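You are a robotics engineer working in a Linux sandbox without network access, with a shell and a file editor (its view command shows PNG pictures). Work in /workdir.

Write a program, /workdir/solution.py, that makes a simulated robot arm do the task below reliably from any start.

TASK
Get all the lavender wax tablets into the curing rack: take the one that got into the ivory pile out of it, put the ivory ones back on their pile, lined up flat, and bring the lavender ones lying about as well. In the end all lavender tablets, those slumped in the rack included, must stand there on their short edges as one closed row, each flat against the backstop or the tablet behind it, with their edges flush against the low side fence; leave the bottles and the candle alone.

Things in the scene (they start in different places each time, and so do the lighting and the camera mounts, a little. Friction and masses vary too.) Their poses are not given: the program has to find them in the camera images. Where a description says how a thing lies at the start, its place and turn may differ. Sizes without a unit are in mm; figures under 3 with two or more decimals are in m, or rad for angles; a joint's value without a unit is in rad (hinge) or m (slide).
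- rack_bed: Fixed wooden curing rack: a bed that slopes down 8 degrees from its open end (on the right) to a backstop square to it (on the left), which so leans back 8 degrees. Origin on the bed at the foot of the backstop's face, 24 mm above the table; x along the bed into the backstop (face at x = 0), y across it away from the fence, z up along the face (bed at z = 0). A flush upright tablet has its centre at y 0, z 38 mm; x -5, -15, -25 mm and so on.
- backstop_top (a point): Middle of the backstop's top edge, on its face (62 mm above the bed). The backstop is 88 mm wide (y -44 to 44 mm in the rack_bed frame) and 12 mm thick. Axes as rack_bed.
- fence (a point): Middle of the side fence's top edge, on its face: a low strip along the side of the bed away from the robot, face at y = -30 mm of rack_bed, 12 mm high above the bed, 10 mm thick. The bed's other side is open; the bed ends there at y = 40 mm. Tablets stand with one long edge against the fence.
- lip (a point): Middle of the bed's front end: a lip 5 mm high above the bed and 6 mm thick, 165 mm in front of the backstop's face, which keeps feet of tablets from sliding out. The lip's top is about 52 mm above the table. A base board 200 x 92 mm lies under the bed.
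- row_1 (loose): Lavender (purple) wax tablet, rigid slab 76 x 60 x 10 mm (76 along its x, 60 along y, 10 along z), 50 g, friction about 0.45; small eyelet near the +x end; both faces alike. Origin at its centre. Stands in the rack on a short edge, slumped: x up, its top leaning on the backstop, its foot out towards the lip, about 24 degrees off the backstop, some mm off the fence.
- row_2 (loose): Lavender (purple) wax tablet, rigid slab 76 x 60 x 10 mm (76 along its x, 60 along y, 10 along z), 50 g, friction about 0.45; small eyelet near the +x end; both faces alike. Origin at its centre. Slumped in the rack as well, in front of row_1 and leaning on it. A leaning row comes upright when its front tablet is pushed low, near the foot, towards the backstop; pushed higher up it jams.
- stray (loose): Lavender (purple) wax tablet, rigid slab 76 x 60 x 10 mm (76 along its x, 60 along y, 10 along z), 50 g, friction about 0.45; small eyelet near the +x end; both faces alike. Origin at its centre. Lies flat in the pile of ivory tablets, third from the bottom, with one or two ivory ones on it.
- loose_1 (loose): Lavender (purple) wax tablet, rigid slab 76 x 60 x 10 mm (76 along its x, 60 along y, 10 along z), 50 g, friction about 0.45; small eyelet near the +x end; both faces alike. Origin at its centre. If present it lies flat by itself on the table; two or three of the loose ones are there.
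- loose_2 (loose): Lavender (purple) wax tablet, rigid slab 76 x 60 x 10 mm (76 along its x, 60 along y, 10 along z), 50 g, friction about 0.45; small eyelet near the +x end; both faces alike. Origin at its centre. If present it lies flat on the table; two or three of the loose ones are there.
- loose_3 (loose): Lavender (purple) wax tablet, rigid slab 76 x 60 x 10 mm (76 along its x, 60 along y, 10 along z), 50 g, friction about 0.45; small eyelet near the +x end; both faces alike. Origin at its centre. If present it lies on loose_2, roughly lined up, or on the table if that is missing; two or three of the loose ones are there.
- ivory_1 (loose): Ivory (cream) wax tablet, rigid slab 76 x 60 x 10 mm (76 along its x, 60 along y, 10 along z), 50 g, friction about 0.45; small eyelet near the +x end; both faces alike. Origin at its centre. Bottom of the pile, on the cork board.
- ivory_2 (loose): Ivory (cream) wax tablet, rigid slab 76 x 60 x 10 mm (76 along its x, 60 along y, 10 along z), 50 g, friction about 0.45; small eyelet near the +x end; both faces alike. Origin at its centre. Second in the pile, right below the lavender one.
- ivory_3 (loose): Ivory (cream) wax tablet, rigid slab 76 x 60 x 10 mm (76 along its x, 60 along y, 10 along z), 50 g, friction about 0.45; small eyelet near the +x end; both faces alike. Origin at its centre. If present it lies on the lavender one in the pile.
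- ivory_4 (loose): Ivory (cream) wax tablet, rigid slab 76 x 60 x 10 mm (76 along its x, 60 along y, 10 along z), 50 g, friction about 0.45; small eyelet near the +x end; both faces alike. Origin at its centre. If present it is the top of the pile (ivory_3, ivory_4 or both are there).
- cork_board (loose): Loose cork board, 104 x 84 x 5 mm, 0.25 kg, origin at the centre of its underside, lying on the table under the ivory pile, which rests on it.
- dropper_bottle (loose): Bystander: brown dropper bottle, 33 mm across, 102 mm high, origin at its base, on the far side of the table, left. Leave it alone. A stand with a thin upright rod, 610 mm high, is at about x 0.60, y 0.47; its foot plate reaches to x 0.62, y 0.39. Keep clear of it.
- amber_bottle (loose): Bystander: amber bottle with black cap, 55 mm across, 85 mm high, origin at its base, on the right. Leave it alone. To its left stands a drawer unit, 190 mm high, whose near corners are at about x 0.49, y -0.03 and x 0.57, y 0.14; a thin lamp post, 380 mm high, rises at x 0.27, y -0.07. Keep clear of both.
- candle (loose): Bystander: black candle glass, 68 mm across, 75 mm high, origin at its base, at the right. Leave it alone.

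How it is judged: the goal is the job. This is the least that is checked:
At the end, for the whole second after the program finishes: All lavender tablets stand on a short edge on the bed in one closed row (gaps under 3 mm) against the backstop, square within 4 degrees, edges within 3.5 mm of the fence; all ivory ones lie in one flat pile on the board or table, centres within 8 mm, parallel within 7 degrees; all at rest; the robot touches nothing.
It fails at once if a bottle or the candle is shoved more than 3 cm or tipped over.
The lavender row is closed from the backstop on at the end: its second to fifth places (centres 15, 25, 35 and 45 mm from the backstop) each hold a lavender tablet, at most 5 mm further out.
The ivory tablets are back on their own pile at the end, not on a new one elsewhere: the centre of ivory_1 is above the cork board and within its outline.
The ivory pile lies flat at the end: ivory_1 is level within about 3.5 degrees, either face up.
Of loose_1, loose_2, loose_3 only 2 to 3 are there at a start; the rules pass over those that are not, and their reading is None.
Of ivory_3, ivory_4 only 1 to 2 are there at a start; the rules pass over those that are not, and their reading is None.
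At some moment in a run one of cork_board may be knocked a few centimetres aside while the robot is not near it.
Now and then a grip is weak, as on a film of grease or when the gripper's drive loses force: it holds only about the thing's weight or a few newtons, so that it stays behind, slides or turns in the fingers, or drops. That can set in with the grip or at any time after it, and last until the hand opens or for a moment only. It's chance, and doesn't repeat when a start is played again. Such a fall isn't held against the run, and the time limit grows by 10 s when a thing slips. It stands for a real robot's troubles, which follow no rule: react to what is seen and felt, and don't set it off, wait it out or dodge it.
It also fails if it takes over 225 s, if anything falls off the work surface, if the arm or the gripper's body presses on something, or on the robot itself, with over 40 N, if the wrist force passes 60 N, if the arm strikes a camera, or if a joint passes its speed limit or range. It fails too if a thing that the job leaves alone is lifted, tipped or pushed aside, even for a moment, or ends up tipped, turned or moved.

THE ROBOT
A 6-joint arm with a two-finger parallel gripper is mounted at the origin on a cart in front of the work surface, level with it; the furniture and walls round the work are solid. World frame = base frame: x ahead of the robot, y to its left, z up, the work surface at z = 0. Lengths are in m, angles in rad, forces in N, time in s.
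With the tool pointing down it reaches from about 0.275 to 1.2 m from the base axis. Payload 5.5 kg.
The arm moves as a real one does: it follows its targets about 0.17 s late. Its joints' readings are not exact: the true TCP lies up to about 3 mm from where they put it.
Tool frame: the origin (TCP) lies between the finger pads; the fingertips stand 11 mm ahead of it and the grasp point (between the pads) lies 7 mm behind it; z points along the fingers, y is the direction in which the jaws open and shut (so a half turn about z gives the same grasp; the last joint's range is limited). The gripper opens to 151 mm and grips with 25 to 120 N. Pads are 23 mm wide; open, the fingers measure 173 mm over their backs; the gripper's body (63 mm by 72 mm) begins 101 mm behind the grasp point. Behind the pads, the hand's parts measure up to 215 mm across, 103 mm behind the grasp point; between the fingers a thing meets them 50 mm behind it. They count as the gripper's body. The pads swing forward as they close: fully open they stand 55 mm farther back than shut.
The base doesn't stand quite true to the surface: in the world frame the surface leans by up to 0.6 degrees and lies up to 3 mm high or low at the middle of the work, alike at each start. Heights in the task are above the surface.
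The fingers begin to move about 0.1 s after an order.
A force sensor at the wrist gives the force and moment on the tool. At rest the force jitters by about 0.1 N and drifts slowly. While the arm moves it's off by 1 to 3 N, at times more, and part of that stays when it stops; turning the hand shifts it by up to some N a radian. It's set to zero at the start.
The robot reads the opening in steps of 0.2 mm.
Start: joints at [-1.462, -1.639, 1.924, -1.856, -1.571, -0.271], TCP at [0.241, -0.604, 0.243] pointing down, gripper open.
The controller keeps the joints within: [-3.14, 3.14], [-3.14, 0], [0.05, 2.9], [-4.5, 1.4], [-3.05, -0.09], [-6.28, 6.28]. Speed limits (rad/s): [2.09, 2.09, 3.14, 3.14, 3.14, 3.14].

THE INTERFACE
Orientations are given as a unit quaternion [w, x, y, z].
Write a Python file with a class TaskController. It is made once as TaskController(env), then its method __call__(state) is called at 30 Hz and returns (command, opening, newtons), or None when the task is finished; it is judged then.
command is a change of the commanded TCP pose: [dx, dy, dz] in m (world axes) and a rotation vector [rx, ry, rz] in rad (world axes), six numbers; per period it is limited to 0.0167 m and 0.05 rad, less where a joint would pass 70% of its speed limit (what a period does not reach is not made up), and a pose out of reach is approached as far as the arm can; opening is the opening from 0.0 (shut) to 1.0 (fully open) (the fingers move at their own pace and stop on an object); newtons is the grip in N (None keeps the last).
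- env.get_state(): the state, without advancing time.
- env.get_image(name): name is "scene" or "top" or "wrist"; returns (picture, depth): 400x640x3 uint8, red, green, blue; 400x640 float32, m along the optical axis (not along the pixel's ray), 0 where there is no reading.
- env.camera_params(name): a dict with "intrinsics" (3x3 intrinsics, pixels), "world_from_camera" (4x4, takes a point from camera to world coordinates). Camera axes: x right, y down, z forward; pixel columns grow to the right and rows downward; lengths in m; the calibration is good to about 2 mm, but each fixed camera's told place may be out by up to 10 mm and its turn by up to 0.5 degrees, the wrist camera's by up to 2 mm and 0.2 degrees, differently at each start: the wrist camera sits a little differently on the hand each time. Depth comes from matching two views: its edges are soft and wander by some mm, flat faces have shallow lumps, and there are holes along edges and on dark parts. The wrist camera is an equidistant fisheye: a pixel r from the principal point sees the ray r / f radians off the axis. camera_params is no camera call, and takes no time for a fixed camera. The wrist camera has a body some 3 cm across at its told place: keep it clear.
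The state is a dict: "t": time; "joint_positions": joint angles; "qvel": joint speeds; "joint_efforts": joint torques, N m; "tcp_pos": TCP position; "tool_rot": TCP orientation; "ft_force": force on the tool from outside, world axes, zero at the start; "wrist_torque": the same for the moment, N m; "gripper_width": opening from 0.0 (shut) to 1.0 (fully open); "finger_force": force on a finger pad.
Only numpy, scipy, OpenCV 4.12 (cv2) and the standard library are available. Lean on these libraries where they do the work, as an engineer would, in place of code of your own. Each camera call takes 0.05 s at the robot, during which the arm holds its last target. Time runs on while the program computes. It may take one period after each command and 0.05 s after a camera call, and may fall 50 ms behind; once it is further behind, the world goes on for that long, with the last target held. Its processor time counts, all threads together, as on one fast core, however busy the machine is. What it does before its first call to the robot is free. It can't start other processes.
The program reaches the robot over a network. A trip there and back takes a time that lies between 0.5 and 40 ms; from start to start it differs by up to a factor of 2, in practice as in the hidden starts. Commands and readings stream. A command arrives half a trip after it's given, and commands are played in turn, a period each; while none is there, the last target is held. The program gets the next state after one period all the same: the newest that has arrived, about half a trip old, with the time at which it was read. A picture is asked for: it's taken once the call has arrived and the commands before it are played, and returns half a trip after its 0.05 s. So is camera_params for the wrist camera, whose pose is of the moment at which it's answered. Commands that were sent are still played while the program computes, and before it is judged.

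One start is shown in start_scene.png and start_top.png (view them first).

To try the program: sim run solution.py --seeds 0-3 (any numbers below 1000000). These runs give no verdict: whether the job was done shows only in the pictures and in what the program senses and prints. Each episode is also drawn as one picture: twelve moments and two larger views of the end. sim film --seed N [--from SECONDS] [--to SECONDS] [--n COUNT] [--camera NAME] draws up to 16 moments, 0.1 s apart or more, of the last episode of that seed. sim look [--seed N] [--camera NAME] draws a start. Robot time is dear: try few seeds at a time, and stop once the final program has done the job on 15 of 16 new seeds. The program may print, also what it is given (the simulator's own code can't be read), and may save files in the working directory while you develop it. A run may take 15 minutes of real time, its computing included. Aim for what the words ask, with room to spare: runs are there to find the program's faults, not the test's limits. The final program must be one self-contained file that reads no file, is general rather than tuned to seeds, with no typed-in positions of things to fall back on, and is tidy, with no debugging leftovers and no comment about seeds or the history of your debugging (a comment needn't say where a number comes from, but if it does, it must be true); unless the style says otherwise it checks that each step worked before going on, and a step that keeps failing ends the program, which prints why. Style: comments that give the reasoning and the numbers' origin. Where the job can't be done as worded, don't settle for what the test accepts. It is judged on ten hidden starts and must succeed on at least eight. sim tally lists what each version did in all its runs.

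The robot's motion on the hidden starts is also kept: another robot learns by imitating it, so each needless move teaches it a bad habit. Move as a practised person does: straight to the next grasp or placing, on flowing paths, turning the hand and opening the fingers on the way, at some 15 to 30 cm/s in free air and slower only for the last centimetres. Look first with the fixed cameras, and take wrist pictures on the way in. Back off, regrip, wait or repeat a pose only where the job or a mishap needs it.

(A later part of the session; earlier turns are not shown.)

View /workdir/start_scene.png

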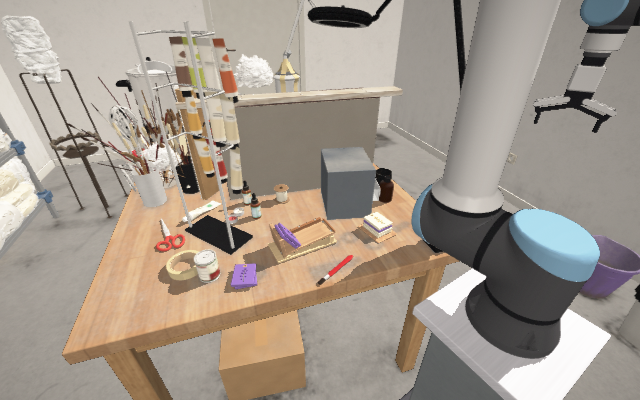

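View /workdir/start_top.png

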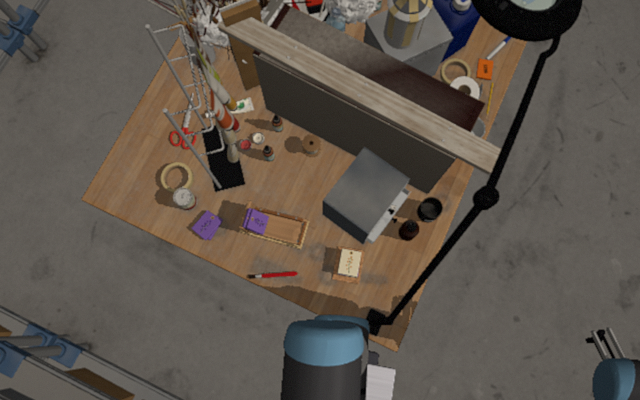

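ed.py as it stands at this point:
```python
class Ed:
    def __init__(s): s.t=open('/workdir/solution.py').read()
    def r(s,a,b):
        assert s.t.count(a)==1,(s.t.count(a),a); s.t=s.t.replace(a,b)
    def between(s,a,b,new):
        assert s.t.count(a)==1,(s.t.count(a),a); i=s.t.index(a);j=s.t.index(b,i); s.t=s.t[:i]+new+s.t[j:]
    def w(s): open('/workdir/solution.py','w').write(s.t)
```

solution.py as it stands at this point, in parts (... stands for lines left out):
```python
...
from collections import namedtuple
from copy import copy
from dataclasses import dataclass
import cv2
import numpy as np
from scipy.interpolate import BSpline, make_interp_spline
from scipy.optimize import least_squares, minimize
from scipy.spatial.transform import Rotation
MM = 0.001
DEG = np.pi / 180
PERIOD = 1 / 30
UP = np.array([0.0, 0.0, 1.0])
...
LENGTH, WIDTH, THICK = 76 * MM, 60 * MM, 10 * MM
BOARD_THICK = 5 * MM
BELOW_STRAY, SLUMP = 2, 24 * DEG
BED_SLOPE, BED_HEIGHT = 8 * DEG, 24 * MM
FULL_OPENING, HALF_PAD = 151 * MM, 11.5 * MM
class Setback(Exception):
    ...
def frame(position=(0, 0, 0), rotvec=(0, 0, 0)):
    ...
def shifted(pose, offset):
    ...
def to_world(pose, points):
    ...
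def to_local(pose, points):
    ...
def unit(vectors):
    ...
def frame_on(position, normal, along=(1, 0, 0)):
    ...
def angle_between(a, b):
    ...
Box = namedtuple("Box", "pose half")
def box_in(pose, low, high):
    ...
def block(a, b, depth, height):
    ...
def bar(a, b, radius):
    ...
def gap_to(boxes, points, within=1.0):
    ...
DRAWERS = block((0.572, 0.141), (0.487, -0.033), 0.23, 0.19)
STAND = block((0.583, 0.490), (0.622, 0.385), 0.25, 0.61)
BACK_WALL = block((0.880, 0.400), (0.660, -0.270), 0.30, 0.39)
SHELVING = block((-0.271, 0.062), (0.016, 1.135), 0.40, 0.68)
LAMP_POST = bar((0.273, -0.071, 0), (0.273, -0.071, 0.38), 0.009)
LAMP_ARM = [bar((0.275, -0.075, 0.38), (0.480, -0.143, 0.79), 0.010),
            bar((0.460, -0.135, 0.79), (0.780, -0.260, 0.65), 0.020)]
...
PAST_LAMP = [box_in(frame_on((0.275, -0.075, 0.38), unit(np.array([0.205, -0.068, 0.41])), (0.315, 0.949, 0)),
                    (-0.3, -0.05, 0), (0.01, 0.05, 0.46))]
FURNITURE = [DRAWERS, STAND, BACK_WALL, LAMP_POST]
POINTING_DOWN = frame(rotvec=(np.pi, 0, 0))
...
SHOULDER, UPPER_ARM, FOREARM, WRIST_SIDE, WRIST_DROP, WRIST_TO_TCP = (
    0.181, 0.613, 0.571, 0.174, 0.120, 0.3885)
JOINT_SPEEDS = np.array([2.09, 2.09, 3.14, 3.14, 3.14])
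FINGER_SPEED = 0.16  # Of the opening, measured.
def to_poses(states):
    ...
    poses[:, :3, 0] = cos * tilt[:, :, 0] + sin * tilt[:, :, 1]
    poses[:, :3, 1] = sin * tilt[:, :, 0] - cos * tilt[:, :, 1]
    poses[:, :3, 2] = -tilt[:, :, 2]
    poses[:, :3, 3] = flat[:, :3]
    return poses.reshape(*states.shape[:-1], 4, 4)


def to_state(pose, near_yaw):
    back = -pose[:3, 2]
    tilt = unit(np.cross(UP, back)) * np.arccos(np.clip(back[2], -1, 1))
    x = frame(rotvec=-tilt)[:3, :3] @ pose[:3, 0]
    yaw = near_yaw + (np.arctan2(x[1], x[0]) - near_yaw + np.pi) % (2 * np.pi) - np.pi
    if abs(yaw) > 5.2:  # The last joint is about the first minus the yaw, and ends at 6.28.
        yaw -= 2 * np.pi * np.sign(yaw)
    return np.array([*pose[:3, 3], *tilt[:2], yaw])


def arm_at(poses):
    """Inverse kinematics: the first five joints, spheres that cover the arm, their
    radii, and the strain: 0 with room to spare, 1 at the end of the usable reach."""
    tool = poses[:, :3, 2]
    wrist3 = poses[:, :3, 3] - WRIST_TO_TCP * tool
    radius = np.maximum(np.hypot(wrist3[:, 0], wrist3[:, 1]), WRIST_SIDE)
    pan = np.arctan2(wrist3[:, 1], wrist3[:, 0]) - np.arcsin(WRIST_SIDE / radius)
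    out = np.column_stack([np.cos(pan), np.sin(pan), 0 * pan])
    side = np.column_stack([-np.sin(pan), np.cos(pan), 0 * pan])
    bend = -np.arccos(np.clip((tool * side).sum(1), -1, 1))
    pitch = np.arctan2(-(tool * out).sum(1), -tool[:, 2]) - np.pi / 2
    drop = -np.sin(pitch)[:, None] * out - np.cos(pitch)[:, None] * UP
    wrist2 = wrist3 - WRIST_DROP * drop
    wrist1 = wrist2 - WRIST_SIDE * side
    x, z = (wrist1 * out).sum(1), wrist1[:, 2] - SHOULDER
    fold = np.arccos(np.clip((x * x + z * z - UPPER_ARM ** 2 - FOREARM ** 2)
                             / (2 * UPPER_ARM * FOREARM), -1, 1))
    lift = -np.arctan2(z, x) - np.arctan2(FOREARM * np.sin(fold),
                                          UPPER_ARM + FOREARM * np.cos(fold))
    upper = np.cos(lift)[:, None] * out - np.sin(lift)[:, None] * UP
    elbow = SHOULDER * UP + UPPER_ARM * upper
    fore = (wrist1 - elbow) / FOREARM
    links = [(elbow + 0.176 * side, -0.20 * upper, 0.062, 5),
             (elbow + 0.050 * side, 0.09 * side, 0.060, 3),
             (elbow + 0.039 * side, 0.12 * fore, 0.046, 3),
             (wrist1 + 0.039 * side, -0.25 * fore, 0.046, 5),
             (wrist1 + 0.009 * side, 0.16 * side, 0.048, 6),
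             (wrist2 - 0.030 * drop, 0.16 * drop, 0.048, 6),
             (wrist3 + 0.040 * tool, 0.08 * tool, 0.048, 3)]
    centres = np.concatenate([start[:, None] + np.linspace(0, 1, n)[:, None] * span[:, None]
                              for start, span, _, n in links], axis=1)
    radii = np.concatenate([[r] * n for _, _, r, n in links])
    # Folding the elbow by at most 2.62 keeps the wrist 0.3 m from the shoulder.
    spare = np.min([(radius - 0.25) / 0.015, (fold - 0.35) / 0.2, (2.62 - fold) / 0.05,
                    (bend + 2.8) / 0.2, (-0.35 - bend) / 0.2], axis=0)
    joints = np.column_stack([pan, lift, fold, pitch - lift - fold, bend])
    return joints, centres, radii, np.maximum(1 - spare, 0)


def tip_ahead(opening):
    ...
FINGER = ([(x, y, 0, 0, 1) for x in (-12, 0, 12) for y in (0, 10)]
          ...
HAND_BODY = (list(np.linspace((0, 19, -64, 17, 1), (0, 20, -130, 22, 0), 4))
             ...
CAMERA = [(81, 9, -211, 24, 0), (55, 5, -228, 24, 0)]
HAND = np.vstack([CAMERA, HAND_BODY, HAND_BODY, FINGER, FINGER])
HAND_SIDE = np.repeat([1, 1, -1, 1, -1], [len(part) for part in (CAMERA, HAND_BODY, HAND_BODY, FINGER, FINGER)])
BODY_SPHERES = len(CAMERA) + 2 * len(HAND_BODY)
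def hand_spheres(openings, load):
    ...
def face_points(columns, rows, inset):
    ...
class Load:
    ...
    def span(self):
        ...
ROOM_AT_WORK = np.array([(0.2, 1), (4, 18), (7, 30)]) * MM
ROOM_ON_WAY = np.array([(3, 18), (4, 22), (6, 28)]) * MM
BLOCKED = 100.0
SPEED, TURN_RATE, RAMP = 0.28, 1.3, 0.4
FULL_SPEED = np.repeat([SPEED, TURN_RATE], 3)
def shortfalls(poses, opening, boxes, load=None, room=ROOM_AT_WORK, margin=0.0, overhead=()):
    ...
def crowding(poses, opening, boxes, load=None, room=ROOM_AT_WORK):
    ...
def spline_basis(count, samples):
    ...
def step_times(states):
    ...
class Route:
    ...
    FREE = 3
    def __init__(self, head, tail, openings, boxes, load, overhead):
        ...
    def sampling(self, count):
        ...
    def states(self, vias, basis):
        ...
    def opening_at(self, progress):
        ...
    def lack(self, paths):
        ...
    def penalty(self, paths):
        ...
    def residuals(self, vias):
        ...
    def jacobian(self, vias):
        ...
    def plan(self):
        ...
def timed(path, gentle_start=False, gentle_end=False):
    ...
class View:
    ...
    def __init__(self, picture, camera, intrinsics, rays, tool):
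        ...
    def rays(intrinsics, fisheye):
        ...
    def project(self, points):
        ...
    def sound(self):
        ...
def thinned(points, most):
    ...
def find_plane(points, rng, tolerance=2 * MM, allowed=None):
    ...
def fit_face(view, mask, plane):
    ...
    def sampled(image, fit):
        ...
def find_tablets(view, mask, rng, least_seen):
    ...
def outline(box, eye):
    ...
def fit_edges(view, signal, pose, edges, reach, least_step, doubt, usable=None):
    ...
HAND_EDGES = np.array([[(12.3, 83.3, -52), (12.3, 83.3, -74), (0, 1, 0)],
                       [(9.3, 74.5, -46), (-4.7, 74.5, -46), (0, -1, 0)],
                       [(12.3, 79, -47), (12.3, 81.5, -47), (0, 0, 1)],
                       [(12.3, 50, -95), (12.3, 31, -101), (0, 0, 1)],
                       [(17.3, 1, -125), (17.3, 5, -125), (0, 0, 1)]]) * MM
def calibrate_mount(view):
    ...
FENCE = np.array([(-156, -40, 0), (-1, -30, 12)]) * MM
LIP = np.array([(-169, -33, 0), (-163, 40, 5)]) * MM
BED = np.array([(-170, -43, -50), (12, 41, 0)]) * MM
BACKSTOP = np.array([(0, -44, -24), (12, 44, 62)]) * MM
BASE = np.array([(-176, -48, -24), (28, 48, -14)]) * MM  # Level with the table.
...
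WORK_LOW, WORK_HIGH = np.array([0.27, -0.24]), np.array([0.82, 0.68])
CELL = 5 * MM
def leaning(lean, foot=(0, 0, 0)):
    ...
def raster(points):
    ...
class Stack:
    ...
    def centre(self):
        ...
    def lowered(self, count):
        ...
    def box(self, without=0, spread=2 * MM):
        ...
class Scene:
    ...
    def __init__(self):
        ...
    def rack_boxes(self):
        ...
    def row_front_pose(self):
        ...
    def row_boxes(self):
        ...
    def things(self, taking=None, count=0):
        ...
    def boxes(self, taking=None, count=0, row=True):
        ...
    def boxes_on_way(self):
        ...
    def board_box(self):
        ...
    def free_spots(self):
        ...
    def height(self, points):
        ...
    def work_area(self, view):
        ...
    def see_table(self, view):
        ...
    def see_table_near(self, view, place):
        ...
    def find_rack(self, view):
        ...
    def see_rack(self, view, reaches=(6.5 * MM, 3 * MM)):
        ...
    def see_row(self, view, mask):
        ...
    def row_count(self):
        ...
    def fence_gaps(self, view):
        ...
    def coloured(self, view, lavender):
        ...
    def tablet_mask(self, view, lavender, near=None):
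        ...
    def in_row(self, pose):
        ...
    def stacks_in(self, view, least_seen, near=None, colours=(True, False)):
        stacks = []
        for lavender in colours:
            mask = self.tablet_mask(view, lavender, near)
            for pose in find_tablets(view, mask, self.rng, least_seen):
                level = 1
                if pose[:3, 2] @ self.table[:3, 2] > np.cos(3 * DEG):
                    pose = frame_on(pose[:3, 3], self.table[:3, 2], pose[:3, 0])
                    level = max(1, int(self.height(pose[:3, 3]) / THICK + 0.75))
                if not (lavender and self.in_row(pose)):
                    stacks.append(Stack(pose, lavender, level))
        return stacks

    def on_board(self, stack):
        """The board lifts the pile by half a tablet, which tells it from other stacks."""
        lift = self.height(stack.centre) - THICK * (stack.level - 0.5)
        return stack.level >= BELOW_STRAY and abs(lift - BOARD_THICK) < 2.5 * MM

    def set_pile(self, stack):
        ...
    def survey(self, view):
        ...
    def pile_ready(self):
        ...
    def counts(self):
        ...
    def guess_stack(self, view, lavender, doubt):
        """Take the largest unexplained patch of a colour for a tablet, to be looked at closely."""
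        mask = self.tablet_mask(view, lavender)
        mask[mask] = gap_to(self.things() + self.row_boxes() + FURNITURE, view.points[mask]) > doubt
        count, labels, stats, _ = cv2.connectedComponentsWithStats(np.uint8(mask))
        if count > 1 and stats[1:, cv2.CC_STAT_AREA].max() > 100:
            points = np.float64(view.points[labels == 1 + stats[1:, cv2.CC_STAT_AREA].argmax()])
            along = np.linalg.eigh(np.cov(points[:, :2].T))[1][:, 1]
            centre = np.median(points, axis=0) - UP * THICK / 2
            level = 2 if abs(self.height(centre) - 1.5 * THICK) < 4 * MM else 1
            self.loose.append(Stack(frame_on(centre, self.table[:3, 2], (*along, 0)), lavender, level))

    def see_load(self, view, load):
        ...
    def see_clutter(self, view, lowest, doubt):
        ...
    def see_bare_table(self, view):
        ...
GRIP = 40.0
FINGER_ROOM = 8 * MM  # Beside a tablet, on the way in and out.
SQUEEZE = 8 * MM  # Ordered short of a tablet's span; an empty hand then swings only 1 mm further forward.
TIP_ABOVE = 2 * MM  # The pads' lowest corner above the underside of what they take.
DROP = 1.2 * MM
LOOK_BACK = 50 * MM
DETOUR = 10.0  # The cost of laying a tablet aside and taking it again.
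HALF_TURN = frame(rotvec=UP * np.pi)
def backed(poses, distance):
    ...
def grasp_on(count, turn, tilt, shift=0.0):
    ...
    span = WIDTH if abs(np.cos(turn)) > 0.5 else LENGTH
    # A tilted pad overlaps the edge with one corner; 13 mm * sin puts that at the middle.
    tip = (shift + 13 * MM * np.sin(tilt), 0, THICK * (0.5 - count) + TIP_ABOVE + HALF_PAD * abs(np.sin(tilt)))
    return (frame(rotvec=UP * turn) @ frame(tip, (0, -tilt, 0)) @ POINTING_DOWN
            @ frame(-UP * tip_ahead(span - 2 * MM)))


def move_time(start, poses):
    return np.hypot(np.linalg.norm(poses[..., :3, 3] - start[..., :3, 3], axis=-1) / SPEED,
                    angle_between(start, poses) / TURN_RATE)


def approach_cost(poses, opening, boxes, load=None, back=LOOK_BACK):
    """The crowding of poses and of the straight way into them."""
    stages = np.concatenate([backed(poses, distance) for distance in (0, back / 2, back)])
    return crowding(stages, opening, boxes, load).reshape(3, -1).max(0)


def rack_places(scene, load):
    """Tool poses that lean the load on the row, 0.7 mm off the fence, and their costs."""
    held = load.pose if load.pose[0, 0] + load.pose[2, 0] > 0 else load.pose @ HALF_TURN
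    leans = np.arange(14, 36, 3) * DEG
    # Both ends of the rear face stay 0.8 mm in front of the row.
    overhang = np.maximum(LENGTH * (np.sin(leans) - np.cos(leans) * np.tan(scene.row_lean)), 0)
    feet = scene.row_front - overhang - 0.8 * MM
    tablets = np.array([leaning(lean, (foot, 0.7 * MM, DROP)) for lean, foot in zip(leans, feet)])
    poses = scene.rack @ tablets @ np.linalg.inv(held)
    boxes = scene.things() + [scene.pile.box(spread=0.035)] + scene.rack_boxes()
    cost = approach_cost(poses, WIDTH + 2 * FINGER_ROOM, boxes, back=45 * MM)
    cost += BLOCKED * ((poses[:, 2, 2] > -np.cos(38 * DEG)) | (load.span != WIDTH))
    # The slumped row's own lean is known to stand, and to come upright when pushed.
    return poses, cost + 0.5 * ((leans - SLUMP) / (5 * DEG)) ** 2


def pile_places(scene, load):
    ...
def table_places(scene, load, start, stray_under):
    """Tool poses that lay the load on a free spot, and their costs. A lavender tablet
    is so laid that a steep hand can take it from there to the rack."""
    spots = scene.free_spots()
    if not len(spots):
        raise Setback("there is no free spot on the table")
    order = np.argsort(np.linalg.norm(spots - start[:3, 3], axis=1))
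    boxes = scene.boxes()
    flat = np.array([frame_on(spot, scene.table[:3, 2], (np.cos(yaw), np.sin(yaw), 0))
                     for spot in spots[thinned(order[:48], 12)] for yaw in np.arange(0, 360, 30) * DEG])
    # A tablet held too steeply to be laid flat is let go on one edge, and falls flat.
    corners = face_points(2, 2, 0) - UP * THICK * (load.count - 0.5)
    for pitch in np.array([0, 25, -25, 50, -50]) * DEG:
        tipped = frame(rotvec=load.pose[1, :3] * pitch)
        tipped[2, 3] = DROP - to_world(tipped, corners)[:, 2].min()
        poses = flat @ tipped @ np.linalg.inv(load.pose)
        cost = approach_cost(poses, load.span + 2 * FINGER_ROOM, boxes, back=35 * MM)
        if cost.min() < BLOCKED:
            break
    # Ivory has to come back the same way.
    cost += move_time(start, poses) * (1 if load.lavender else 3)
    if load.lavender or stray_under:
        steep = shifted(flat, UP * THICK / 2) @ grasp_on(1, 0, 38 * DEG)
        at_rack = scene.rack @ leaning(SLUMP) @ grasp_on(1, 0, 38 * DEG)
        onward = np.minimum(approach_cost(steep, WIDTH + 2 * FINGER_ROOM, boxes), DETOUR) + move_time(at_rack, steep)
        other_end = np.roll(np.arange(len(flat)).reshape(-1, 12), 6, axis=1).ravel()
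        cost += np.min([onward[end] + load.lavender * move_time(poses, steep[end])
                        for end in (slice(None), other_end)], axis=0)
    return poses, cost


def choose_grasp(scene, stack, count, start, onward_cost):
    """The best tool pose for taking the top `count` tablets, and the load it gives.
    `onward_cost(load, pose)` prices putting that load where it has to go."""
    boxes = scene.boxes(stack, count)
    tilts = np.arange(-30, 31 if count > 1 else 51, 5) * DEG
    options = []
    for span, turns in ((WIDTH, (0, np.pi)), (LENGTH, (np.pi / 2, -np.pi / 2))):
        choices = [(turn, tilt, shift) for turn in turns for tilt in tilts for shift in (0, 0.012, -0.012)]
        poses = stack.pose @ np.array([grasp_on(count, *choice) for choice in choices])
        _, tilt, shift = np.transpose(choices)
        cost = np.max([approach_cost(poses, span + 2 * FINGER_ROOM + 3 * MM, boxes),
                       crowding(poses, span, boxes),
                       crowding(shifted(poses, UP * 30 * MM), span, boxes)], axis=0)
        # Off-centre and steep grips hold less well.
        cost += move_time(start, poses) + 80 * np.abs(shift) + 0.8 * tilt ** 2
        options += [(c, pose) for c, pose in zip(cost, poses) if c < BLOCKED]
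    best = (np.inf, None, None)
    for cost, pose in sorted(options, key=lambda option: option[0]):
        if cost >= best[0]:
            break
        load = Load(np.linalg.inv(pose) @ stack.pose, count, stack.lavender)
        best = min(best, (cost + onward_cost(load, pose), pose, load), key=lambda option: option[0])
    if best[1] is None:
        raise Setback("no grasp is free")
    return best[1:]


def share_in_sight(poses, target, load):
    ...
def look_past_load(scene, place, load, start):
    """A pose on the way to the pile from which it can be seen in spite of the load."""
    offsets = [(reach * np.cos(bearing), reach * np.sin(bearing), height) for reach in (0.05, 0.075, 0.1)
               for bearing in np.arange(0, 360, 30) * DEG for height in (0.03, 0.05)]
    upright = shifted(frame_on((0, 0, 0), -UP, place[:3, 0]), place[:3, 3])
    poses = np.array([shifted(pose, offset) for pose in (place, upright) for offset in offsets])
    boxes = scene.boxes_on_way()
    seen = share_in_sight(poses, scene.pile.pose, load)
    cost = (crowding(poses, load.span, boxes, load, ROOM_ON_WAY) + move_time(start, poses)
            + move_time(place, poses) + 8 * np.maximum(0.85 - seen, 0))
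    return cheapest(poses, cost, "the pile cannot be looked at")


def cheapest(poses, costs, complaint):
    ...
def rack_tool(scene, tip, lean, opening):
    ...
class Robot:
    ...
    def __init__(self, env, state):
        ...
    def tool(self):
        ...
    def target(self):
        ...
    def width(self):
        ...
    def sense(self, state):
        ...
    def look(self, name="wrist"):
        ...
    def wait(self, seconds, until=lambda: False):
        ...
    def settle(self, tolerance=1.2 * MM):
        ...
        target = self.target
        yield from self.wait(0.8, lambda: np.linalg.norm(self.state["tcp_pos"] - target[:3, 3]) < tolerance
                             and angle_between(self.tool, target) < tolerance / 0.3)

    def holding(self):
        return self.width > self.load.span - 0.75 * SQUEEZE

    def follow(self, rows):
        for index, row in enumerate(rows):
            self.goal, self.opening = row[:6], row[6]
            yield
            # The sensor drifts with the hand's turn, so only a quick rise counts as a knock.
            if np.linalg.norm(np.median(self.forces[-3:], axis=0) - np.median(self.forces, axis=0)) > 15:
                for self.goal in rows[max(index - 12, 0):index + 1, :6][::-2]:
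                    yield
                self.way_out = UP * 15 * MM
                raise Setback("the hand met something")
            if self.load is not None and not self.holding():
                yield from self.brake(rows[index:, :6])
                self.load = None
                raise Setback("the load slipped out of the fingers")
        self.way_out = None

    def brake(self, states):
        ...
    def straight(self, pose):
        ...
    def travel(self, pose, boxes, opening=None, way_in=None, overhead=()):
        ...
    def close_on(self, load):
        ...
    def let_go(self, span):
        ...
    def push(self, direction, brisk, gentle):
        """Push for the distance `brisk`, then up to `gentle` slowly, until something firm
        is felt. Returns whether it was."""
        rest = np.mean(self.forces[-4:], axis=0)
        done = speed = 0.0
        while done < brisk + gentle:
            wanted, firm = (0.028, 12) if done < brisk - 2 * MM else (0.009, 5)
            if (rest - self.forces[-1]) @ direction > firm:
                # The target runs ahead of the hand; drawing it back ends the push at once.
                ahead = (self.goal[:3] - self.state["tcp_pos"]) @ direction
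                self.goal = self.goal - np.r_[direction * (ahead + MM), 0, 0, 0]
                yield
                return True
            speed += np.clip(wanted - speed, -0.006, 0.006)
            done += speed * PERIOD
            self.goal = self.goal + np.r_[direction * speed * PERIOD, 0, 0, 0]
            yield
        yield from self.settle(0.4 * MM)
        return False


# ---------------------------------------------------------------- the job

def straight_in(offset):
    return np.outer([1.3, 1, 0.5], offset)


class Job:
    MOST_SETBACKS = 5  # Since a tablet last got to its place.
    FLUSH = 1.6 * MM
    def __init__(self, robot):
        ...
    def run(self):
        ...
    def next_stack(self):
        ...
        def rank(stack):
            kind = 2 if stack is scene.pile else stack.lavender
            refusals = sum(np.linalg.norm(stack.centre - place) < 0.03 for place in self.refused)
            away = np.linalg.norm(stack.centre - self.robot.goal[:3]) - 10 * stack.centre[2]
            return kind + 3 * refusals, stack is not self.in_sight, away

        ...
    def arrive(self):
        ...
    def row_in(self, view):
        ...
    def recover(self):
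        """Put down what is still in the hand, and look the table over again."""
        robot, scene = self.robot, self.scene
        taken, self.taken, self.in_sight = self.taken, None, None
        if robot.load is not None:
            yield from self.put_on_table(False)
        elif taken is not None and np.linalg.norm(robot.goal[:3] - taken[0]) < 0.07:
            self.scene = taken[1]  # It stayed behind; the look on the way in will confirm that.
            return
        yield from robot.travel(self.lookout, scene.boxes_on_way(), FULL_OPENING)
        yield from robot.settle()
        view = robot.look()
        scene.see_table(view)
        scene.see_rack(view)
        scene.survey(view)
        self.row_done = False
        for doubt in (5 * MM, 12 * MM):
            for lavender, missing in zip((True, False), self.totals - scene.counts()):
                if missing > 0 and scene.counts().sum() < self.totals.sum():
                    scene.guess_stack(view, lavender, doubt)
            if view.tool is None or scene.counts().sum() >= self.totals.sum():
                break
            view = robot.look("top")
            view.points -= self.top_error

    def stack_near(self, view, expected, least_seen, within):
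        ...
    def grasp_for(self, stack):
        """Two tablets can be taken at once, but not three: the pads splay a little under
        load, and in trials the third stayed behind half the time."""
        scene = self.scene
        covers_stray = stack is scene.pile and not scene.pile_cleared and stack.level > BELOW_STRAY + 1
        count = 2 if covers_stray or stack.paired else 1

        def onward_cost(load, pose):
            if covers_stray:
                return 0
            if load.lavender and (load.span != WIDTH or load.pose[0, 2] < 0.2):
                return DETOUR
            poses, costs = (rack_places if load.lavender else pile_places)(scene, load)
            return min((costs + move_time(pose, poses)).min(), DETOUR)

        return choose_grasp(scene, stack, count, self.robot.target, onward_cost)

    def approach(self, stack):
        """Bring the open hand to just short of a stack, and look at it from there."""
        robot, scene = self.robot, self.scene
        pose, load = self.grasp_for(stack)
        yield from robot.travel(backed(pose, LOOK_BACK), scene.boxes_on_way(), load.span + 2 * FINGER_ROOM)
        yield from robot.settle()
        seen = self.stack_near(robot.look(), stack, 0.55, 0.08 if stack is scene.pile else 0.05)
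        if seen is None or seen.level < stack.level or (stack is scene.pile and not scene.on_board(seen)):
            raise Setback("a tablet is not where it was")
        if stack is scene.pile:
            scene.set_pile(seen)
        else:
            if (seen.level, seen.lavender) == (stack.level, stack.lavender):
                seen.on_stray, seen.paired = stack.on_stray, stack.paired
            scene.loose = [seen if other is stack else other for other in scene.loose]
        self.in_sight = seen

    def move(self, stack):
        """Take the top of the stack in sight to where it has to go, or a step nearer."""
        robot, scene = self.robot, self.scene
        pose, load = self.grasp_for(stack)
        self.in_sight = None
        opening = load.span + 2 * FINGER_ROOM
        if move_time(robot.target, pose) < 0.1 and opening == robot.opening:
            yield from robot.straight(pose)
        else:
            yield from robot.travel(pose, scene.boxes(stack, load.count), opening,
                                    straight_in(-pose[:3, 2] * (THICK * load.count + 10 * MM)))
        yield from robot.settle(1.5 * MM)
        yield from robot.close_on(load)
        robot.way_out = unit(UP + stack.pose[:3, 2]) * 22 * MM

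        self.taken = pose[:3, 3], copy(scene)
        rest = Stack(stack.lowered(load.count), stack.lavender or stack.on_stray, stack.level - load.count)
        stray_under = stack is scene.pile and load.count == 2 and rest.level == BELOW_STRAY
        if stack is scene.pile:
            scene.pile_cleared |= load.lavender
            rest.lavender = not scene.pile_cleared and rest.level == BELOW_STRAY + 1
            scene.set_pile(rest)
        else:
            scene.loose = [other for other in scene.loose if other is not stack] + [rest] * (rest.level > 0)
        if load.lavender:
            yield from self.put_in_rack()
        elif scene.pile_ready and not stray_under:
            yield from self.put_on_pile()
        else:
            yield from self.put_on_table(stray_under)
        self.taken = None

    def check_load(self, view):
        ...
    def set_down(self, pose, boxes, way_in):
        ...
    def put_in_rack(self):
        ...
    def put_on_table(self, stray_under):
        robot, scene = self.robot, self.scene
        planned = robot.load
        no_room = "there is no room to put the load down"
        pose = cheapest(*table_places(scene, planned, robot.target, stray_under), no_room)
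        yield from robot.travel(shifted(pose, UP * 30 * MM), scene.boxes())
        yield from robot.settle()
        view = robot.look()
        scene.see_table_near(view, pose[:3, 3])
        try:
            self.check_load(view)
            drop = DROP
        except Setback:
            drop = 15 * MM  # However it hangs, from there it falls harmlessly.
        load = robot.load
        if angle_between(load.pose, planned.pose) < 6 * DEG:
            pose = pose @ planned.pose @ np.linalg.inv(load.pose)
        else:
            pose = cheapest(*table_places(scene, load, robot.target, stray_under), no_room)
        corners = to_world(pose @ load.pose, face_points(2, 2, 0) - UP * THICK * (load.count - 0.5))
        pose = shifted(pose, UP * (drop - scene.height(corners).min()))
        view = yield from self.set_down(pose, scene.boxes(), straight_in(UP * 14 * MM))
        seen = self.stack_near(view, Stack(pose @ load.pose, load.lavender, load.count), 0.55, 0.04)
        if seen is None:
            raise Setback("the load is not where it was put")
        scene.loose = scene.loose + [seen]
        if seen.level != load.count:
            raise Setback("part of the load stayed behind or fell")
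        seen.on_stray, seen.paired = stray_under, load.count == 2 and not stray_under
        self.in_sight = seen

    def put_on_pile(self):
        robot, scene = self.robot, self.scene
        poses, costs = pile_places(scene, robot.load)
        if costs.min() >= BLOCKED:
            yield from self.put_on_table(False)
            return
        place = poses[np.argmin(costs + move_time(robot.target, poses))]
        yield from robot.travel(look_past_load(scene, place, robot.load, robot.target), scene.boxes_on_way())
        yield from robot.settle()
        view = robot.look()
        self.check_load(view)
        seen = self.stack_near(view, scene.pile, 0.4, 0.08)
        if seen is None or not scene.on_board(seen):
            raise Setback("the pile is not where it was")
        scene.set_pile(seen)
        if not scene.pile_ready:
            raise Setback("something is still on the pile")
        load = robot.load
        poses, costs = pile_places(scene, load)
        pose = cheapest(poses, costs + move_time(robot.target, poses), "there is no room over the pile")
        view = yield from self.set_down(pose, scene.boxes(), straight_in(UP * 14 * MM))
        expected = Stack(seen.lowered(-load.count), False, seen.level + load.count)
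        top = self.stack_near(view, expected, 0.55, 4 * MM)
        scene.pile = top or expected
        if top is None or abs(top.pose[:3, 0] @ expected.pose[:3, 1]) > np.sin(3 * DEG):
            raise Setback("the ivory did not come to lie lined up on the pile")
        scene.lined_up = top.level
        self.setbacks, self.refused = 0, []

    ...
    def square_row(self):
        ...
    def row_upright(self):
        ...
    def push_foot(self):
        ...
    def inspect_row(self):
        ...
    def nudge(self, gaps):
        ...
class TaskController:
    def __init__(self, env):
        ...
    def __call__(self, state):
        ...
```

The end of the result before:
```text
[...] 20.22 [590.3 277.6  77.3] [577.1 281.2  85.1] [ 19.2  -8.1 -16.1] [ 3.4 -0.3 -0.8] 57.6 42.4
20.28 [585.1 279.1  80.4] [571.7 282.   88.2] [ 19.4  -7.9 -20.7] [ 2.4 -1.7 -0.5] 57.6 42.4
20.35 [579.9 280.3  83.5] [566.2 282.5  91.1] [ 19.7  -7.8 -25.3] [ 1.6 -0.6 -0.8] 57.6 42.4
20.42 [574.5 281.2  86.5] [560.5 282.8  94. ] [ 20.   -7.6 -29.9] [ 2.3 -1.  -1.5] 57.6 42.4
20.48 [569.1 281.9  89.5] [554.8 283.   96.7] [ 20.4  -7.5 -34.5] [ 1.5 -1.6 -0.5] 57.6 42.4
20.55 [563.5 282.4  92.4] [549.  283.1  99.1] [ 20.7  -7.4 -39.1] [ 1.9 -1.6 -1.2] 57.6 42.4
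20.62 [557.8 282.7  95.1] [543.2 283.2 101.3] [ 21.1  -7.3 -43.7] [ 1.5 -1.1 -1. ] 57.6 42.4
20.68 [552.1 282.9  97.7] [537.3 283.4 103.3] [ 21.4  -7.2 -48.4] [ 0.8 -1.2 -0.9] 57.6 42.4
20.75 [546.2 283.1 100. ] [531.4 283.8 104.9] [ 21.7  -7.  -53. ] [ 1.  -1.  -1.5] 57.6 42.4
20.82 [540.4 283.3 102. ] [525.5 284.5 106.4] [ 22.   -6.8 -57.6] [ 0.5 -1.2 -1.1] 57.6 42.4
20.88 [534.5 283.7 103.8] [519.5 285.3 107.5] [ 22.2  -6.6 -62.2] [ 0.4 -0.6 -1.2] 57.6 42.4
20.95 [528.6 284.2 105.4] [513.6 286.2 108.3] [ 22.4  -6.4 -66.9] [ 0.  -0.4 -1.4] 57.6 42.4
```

```bash
cd /workdir && cat > x8.py <<'E'
from ed import Ed
e=Ed()
e.between("def to_state(pose, near_yaw):","def arm_at(",'''def to_states(poses, near_yaw):
    back = -poses[..., :3, 2]
    tilt = unit(np.cross(UP, back)) * np.arccos(np.clip(back[..., 2:], -1, 1))
    yaw = np.arctan2(poses[..., 1, 0] + poses[..., 0, 1], poses[..., 0, 0] - poses[..., 1, 1])
    yaw = near_yaw + (yaw - near_yaw + np.pi) % (2 * np.pi) - np.pi
    # The last joint is about the first minus the yaw, and ends at 6.28.
    yaw = yaw - 2 * np.pi * np.sign(yaw) * (np.abs(yaw) > 5.2)
    return np.concatenate([poses[..., :3, 3], tilt[..., :2], yaw[..., None]], axis=-1)


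''')
e.t=e.t.replace("to_state(","to_states(")
e.between("def move_time(","def approach_cost",'''def move_time(*stops):
    """Seconds at full speed from a state by way of poses; any of them may be an array."""
    state, seconds = stops[0], 0.0
    for poses in stops[1:]:
        before, state = state, to_states(poses, state[..., 5])
        seconds = seconds + np.linalg.norm((state - before) / FULL_SPEED, axis=-1)
    return seconds


''')
e.t=e.t.replace("def move_time(*stops)","def move_time(state, *stops)").replace("    state, seconds = stops[0], 0.0\n    for poses in stops[1:]:","    seconds = 0.0\n    for poses in stops:")
e.r("np.linalg.norm(spots - start[:3, 3], axis=1)","np.linalg.norm(spots - start[:3], axis=1)")
e.between("    # Ivory has to come back the same way.","    return poses, cost\n\n\ndef choose_grasp",'''    # Ivory has to come back the same way.
    cost += move_time(start, poses) * (1 if load.lavender else 3)
    if load.lavender or stray_under:
        steep = shifted(flat, UP * THICK / 2) @ grasp_on(1, 0, 38 * DEG)
        at_rack = scene.rack @ leaning(SLUMP) @ grasp_on(1, 0, 38 * DEG)
        crowded = np.minimum(approach_cost(steep, WIDTH + 2 * FINGER_ROOM, boxes), DETOUR)
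        there = to_states(poses, start[5])
        other_end = np.roll(np.arange(len(flat)).reshape(-1, 12), 6, axis=1).ravel()
        cost += np.min([crowded[end] + move_time(there, steep[end], at_rack)
                        for end in (slice(None), other_end)], axis=0)
''')
e.r("`onward_cost(load, pose)` prices putting that load where it has to go.","`onward_cost(load, state)` prices taking that load from there to where it has to go.")
e.r("cost + onward_cost(load, pose), pose, load)","cost + onward_cost(load, to_states(pose, start[5])), pose, load)")
e.r('''ROOM_ON_WAY) + move_time(start, poses)
            + move_time(place, poses) + 8''','''ROOM_ON_WAY) + move_time(start, poses, place)
            + 8''')
e.r("def onward_cost(load, pose):","def onward_cost(load, state):")
e.r("costs + move_time(pose, poses)","costs + move_time(state, poses)")
for a in ("choose_grasp(scene, stack, count, robot.target","move_time(robot.target","planned, robot.target","load, robot.target","count, self.robot.target"):
    e.t=e.t.replace(a,a.replace("robot.target","robot.goal"))
# guard
e.r('''            # The sensor drifts with the hand's turn, so only a quick rise counts as a knock.
            if np.linalg.norm(np.median(self.forces[-3:], axis=0) - np.median(self.forces, axis=0)) > 15:
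''','''            if self.knocked():
''')
e.r('''    def follow(self, rows):
''','''    def knocked(self):
        """The force sensor drifts as the hand turns, so only a quick rise counts."""
        now, before = np.median(self.forces[-3:], axis=0), np.median(self.forces, axis=0)
        return np.linalg.norm(now - before) > 15 and np.linalg.norm(now) > np.linalg.norm(before)

    def follow(self, rows):
''')
e.between("        done = speed = 0.0\n","# ---------------------------------------------------------------- the job",'''        done = speed = 0.0
        waited = 0
        while waited < 0.3:  # The hand is still on its way when the target has stopped.
            wanted, firm = (0.028, 12) if done < brisk - 2 * MM else (0.009, 5)
            if (rest - self.forces[-1]) @ direction > firm:
                # The target runs ahead of the hand; drawing it back ends the push at once.
                ahead = (self.goal[:3] - self.state["tcp_pos"]) @ direction
                self.goal = self.goal - np.r_[direction * (ahead + MM), 0, 0, 0]
                yield
                return True
            if done < brisk + gentle:
                speed += np.clip(wanted - speed, -0.006, 0.006)
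                done += speed * PERIOD
                self.goal = self.goal + np.r_[direction * speed * PERIOD, 0, 0, 0]
            else:
                waited += PERIOD
            yield
        return False


''')
e.r('''                level = 1
                if pose[:3, 2] @ self.table[:3, 2] > np.cos(3 * DEG):
                    pose = frame_on(pose[:3, 3], self.table[:3, 2], pose[:3, 0])
                    level = max(1, int(self.height(pose[:3, 3]) / THICK + 0.75))
                if not (lavender and self.in_row(pose)):
                    stacks.append(Stack(pose, lavender, level))
        return stacks
''','''                if pose[:3, 2] @ self.table[:3, 2] > np.cos(3 * DEG):
                    stacks.append(self.flat_stack(pose[:3, 3], pose[:3, 0], lavender))
                elif not (lavender and self.in_row(pose)):
                    stacks.append(Stack(pose, lavender, 1))
        return stacks

    def flat_stack(self, centre, along, lavender):
        """The stack whose top tablet is seen at `centre`; it cannot be sunk into the table."""
        level = max(1, int(self.height(centre) / THICK + 0.75))
        sunk = max(THICK * (level - 0.5) - self.height(centre), 0)
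        return Stack(frame_on(centre + UP * sunk, self.table[:3, 2], along), lavender, level)
''')
e.r('''            centre = np.median(points, axis=0) - UP * THICK / 2
            level = 2 if abs(self.height(centre) - 1.5 * THICK) < 4 * MM else 1
            self.loose.append(Stack(frame_on(centre, self.table[:3, 2], (*along, 0)), lavender, level))
''','''            stack = self.flat_stack(np.median(points, axis=0) - UP * THICK / 2, (*along, 0), lavender)
            stack.level = 1  # Its height is too doubtful to count by.
            self.loose.append(stack)
''')
e.r('''        if stack is scene.pile:
            scene.set_pile(seen)
        else:
            if (seen.level''','''        if stack is scene.pile:
            scene.set_pile(seen)
        else:
            if (seen.level''')
e.w()
E
python3 x8.py; grep -n "robot.target\|move_time" solution.py; sed -i 's/to_state(/to_states(/g' devtail.py pl1.py
```

```text
995:def move_time(state, *stops):
1053:    cost += move_time(start, poses) * (1 if load.lavender else 3)
1060:        cost += np.min([crowded[end] + move_time(there, steep[end], at_rack)
1079:        cost += move_time(start, poses) + 80 * np.abs(shift) + 0.8 * tilt ** 2
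1115:    cost = (crowding(poses, load.span, boxes, load, ROOM_ON_WAY) + move_time(start, poses, place)
1439:            return min((costs + move_time(state, poses)).min(), DETOUR)
1466:        if move_time(robot.goal, pose) < 0.1 and opening == robot.opening:
1576:        place = poses[np.argmin(costs + move_time(robot.goal, poses))]
1589:        pose = cheapest(poses, costs + move_time(robot.goal, poses), "there is no room over the pile")
1669:        yield from robot.straight(shifted(robot.target, across * 4 * MM))
1684:        before = robot.target
1689:        after = robot.target
```

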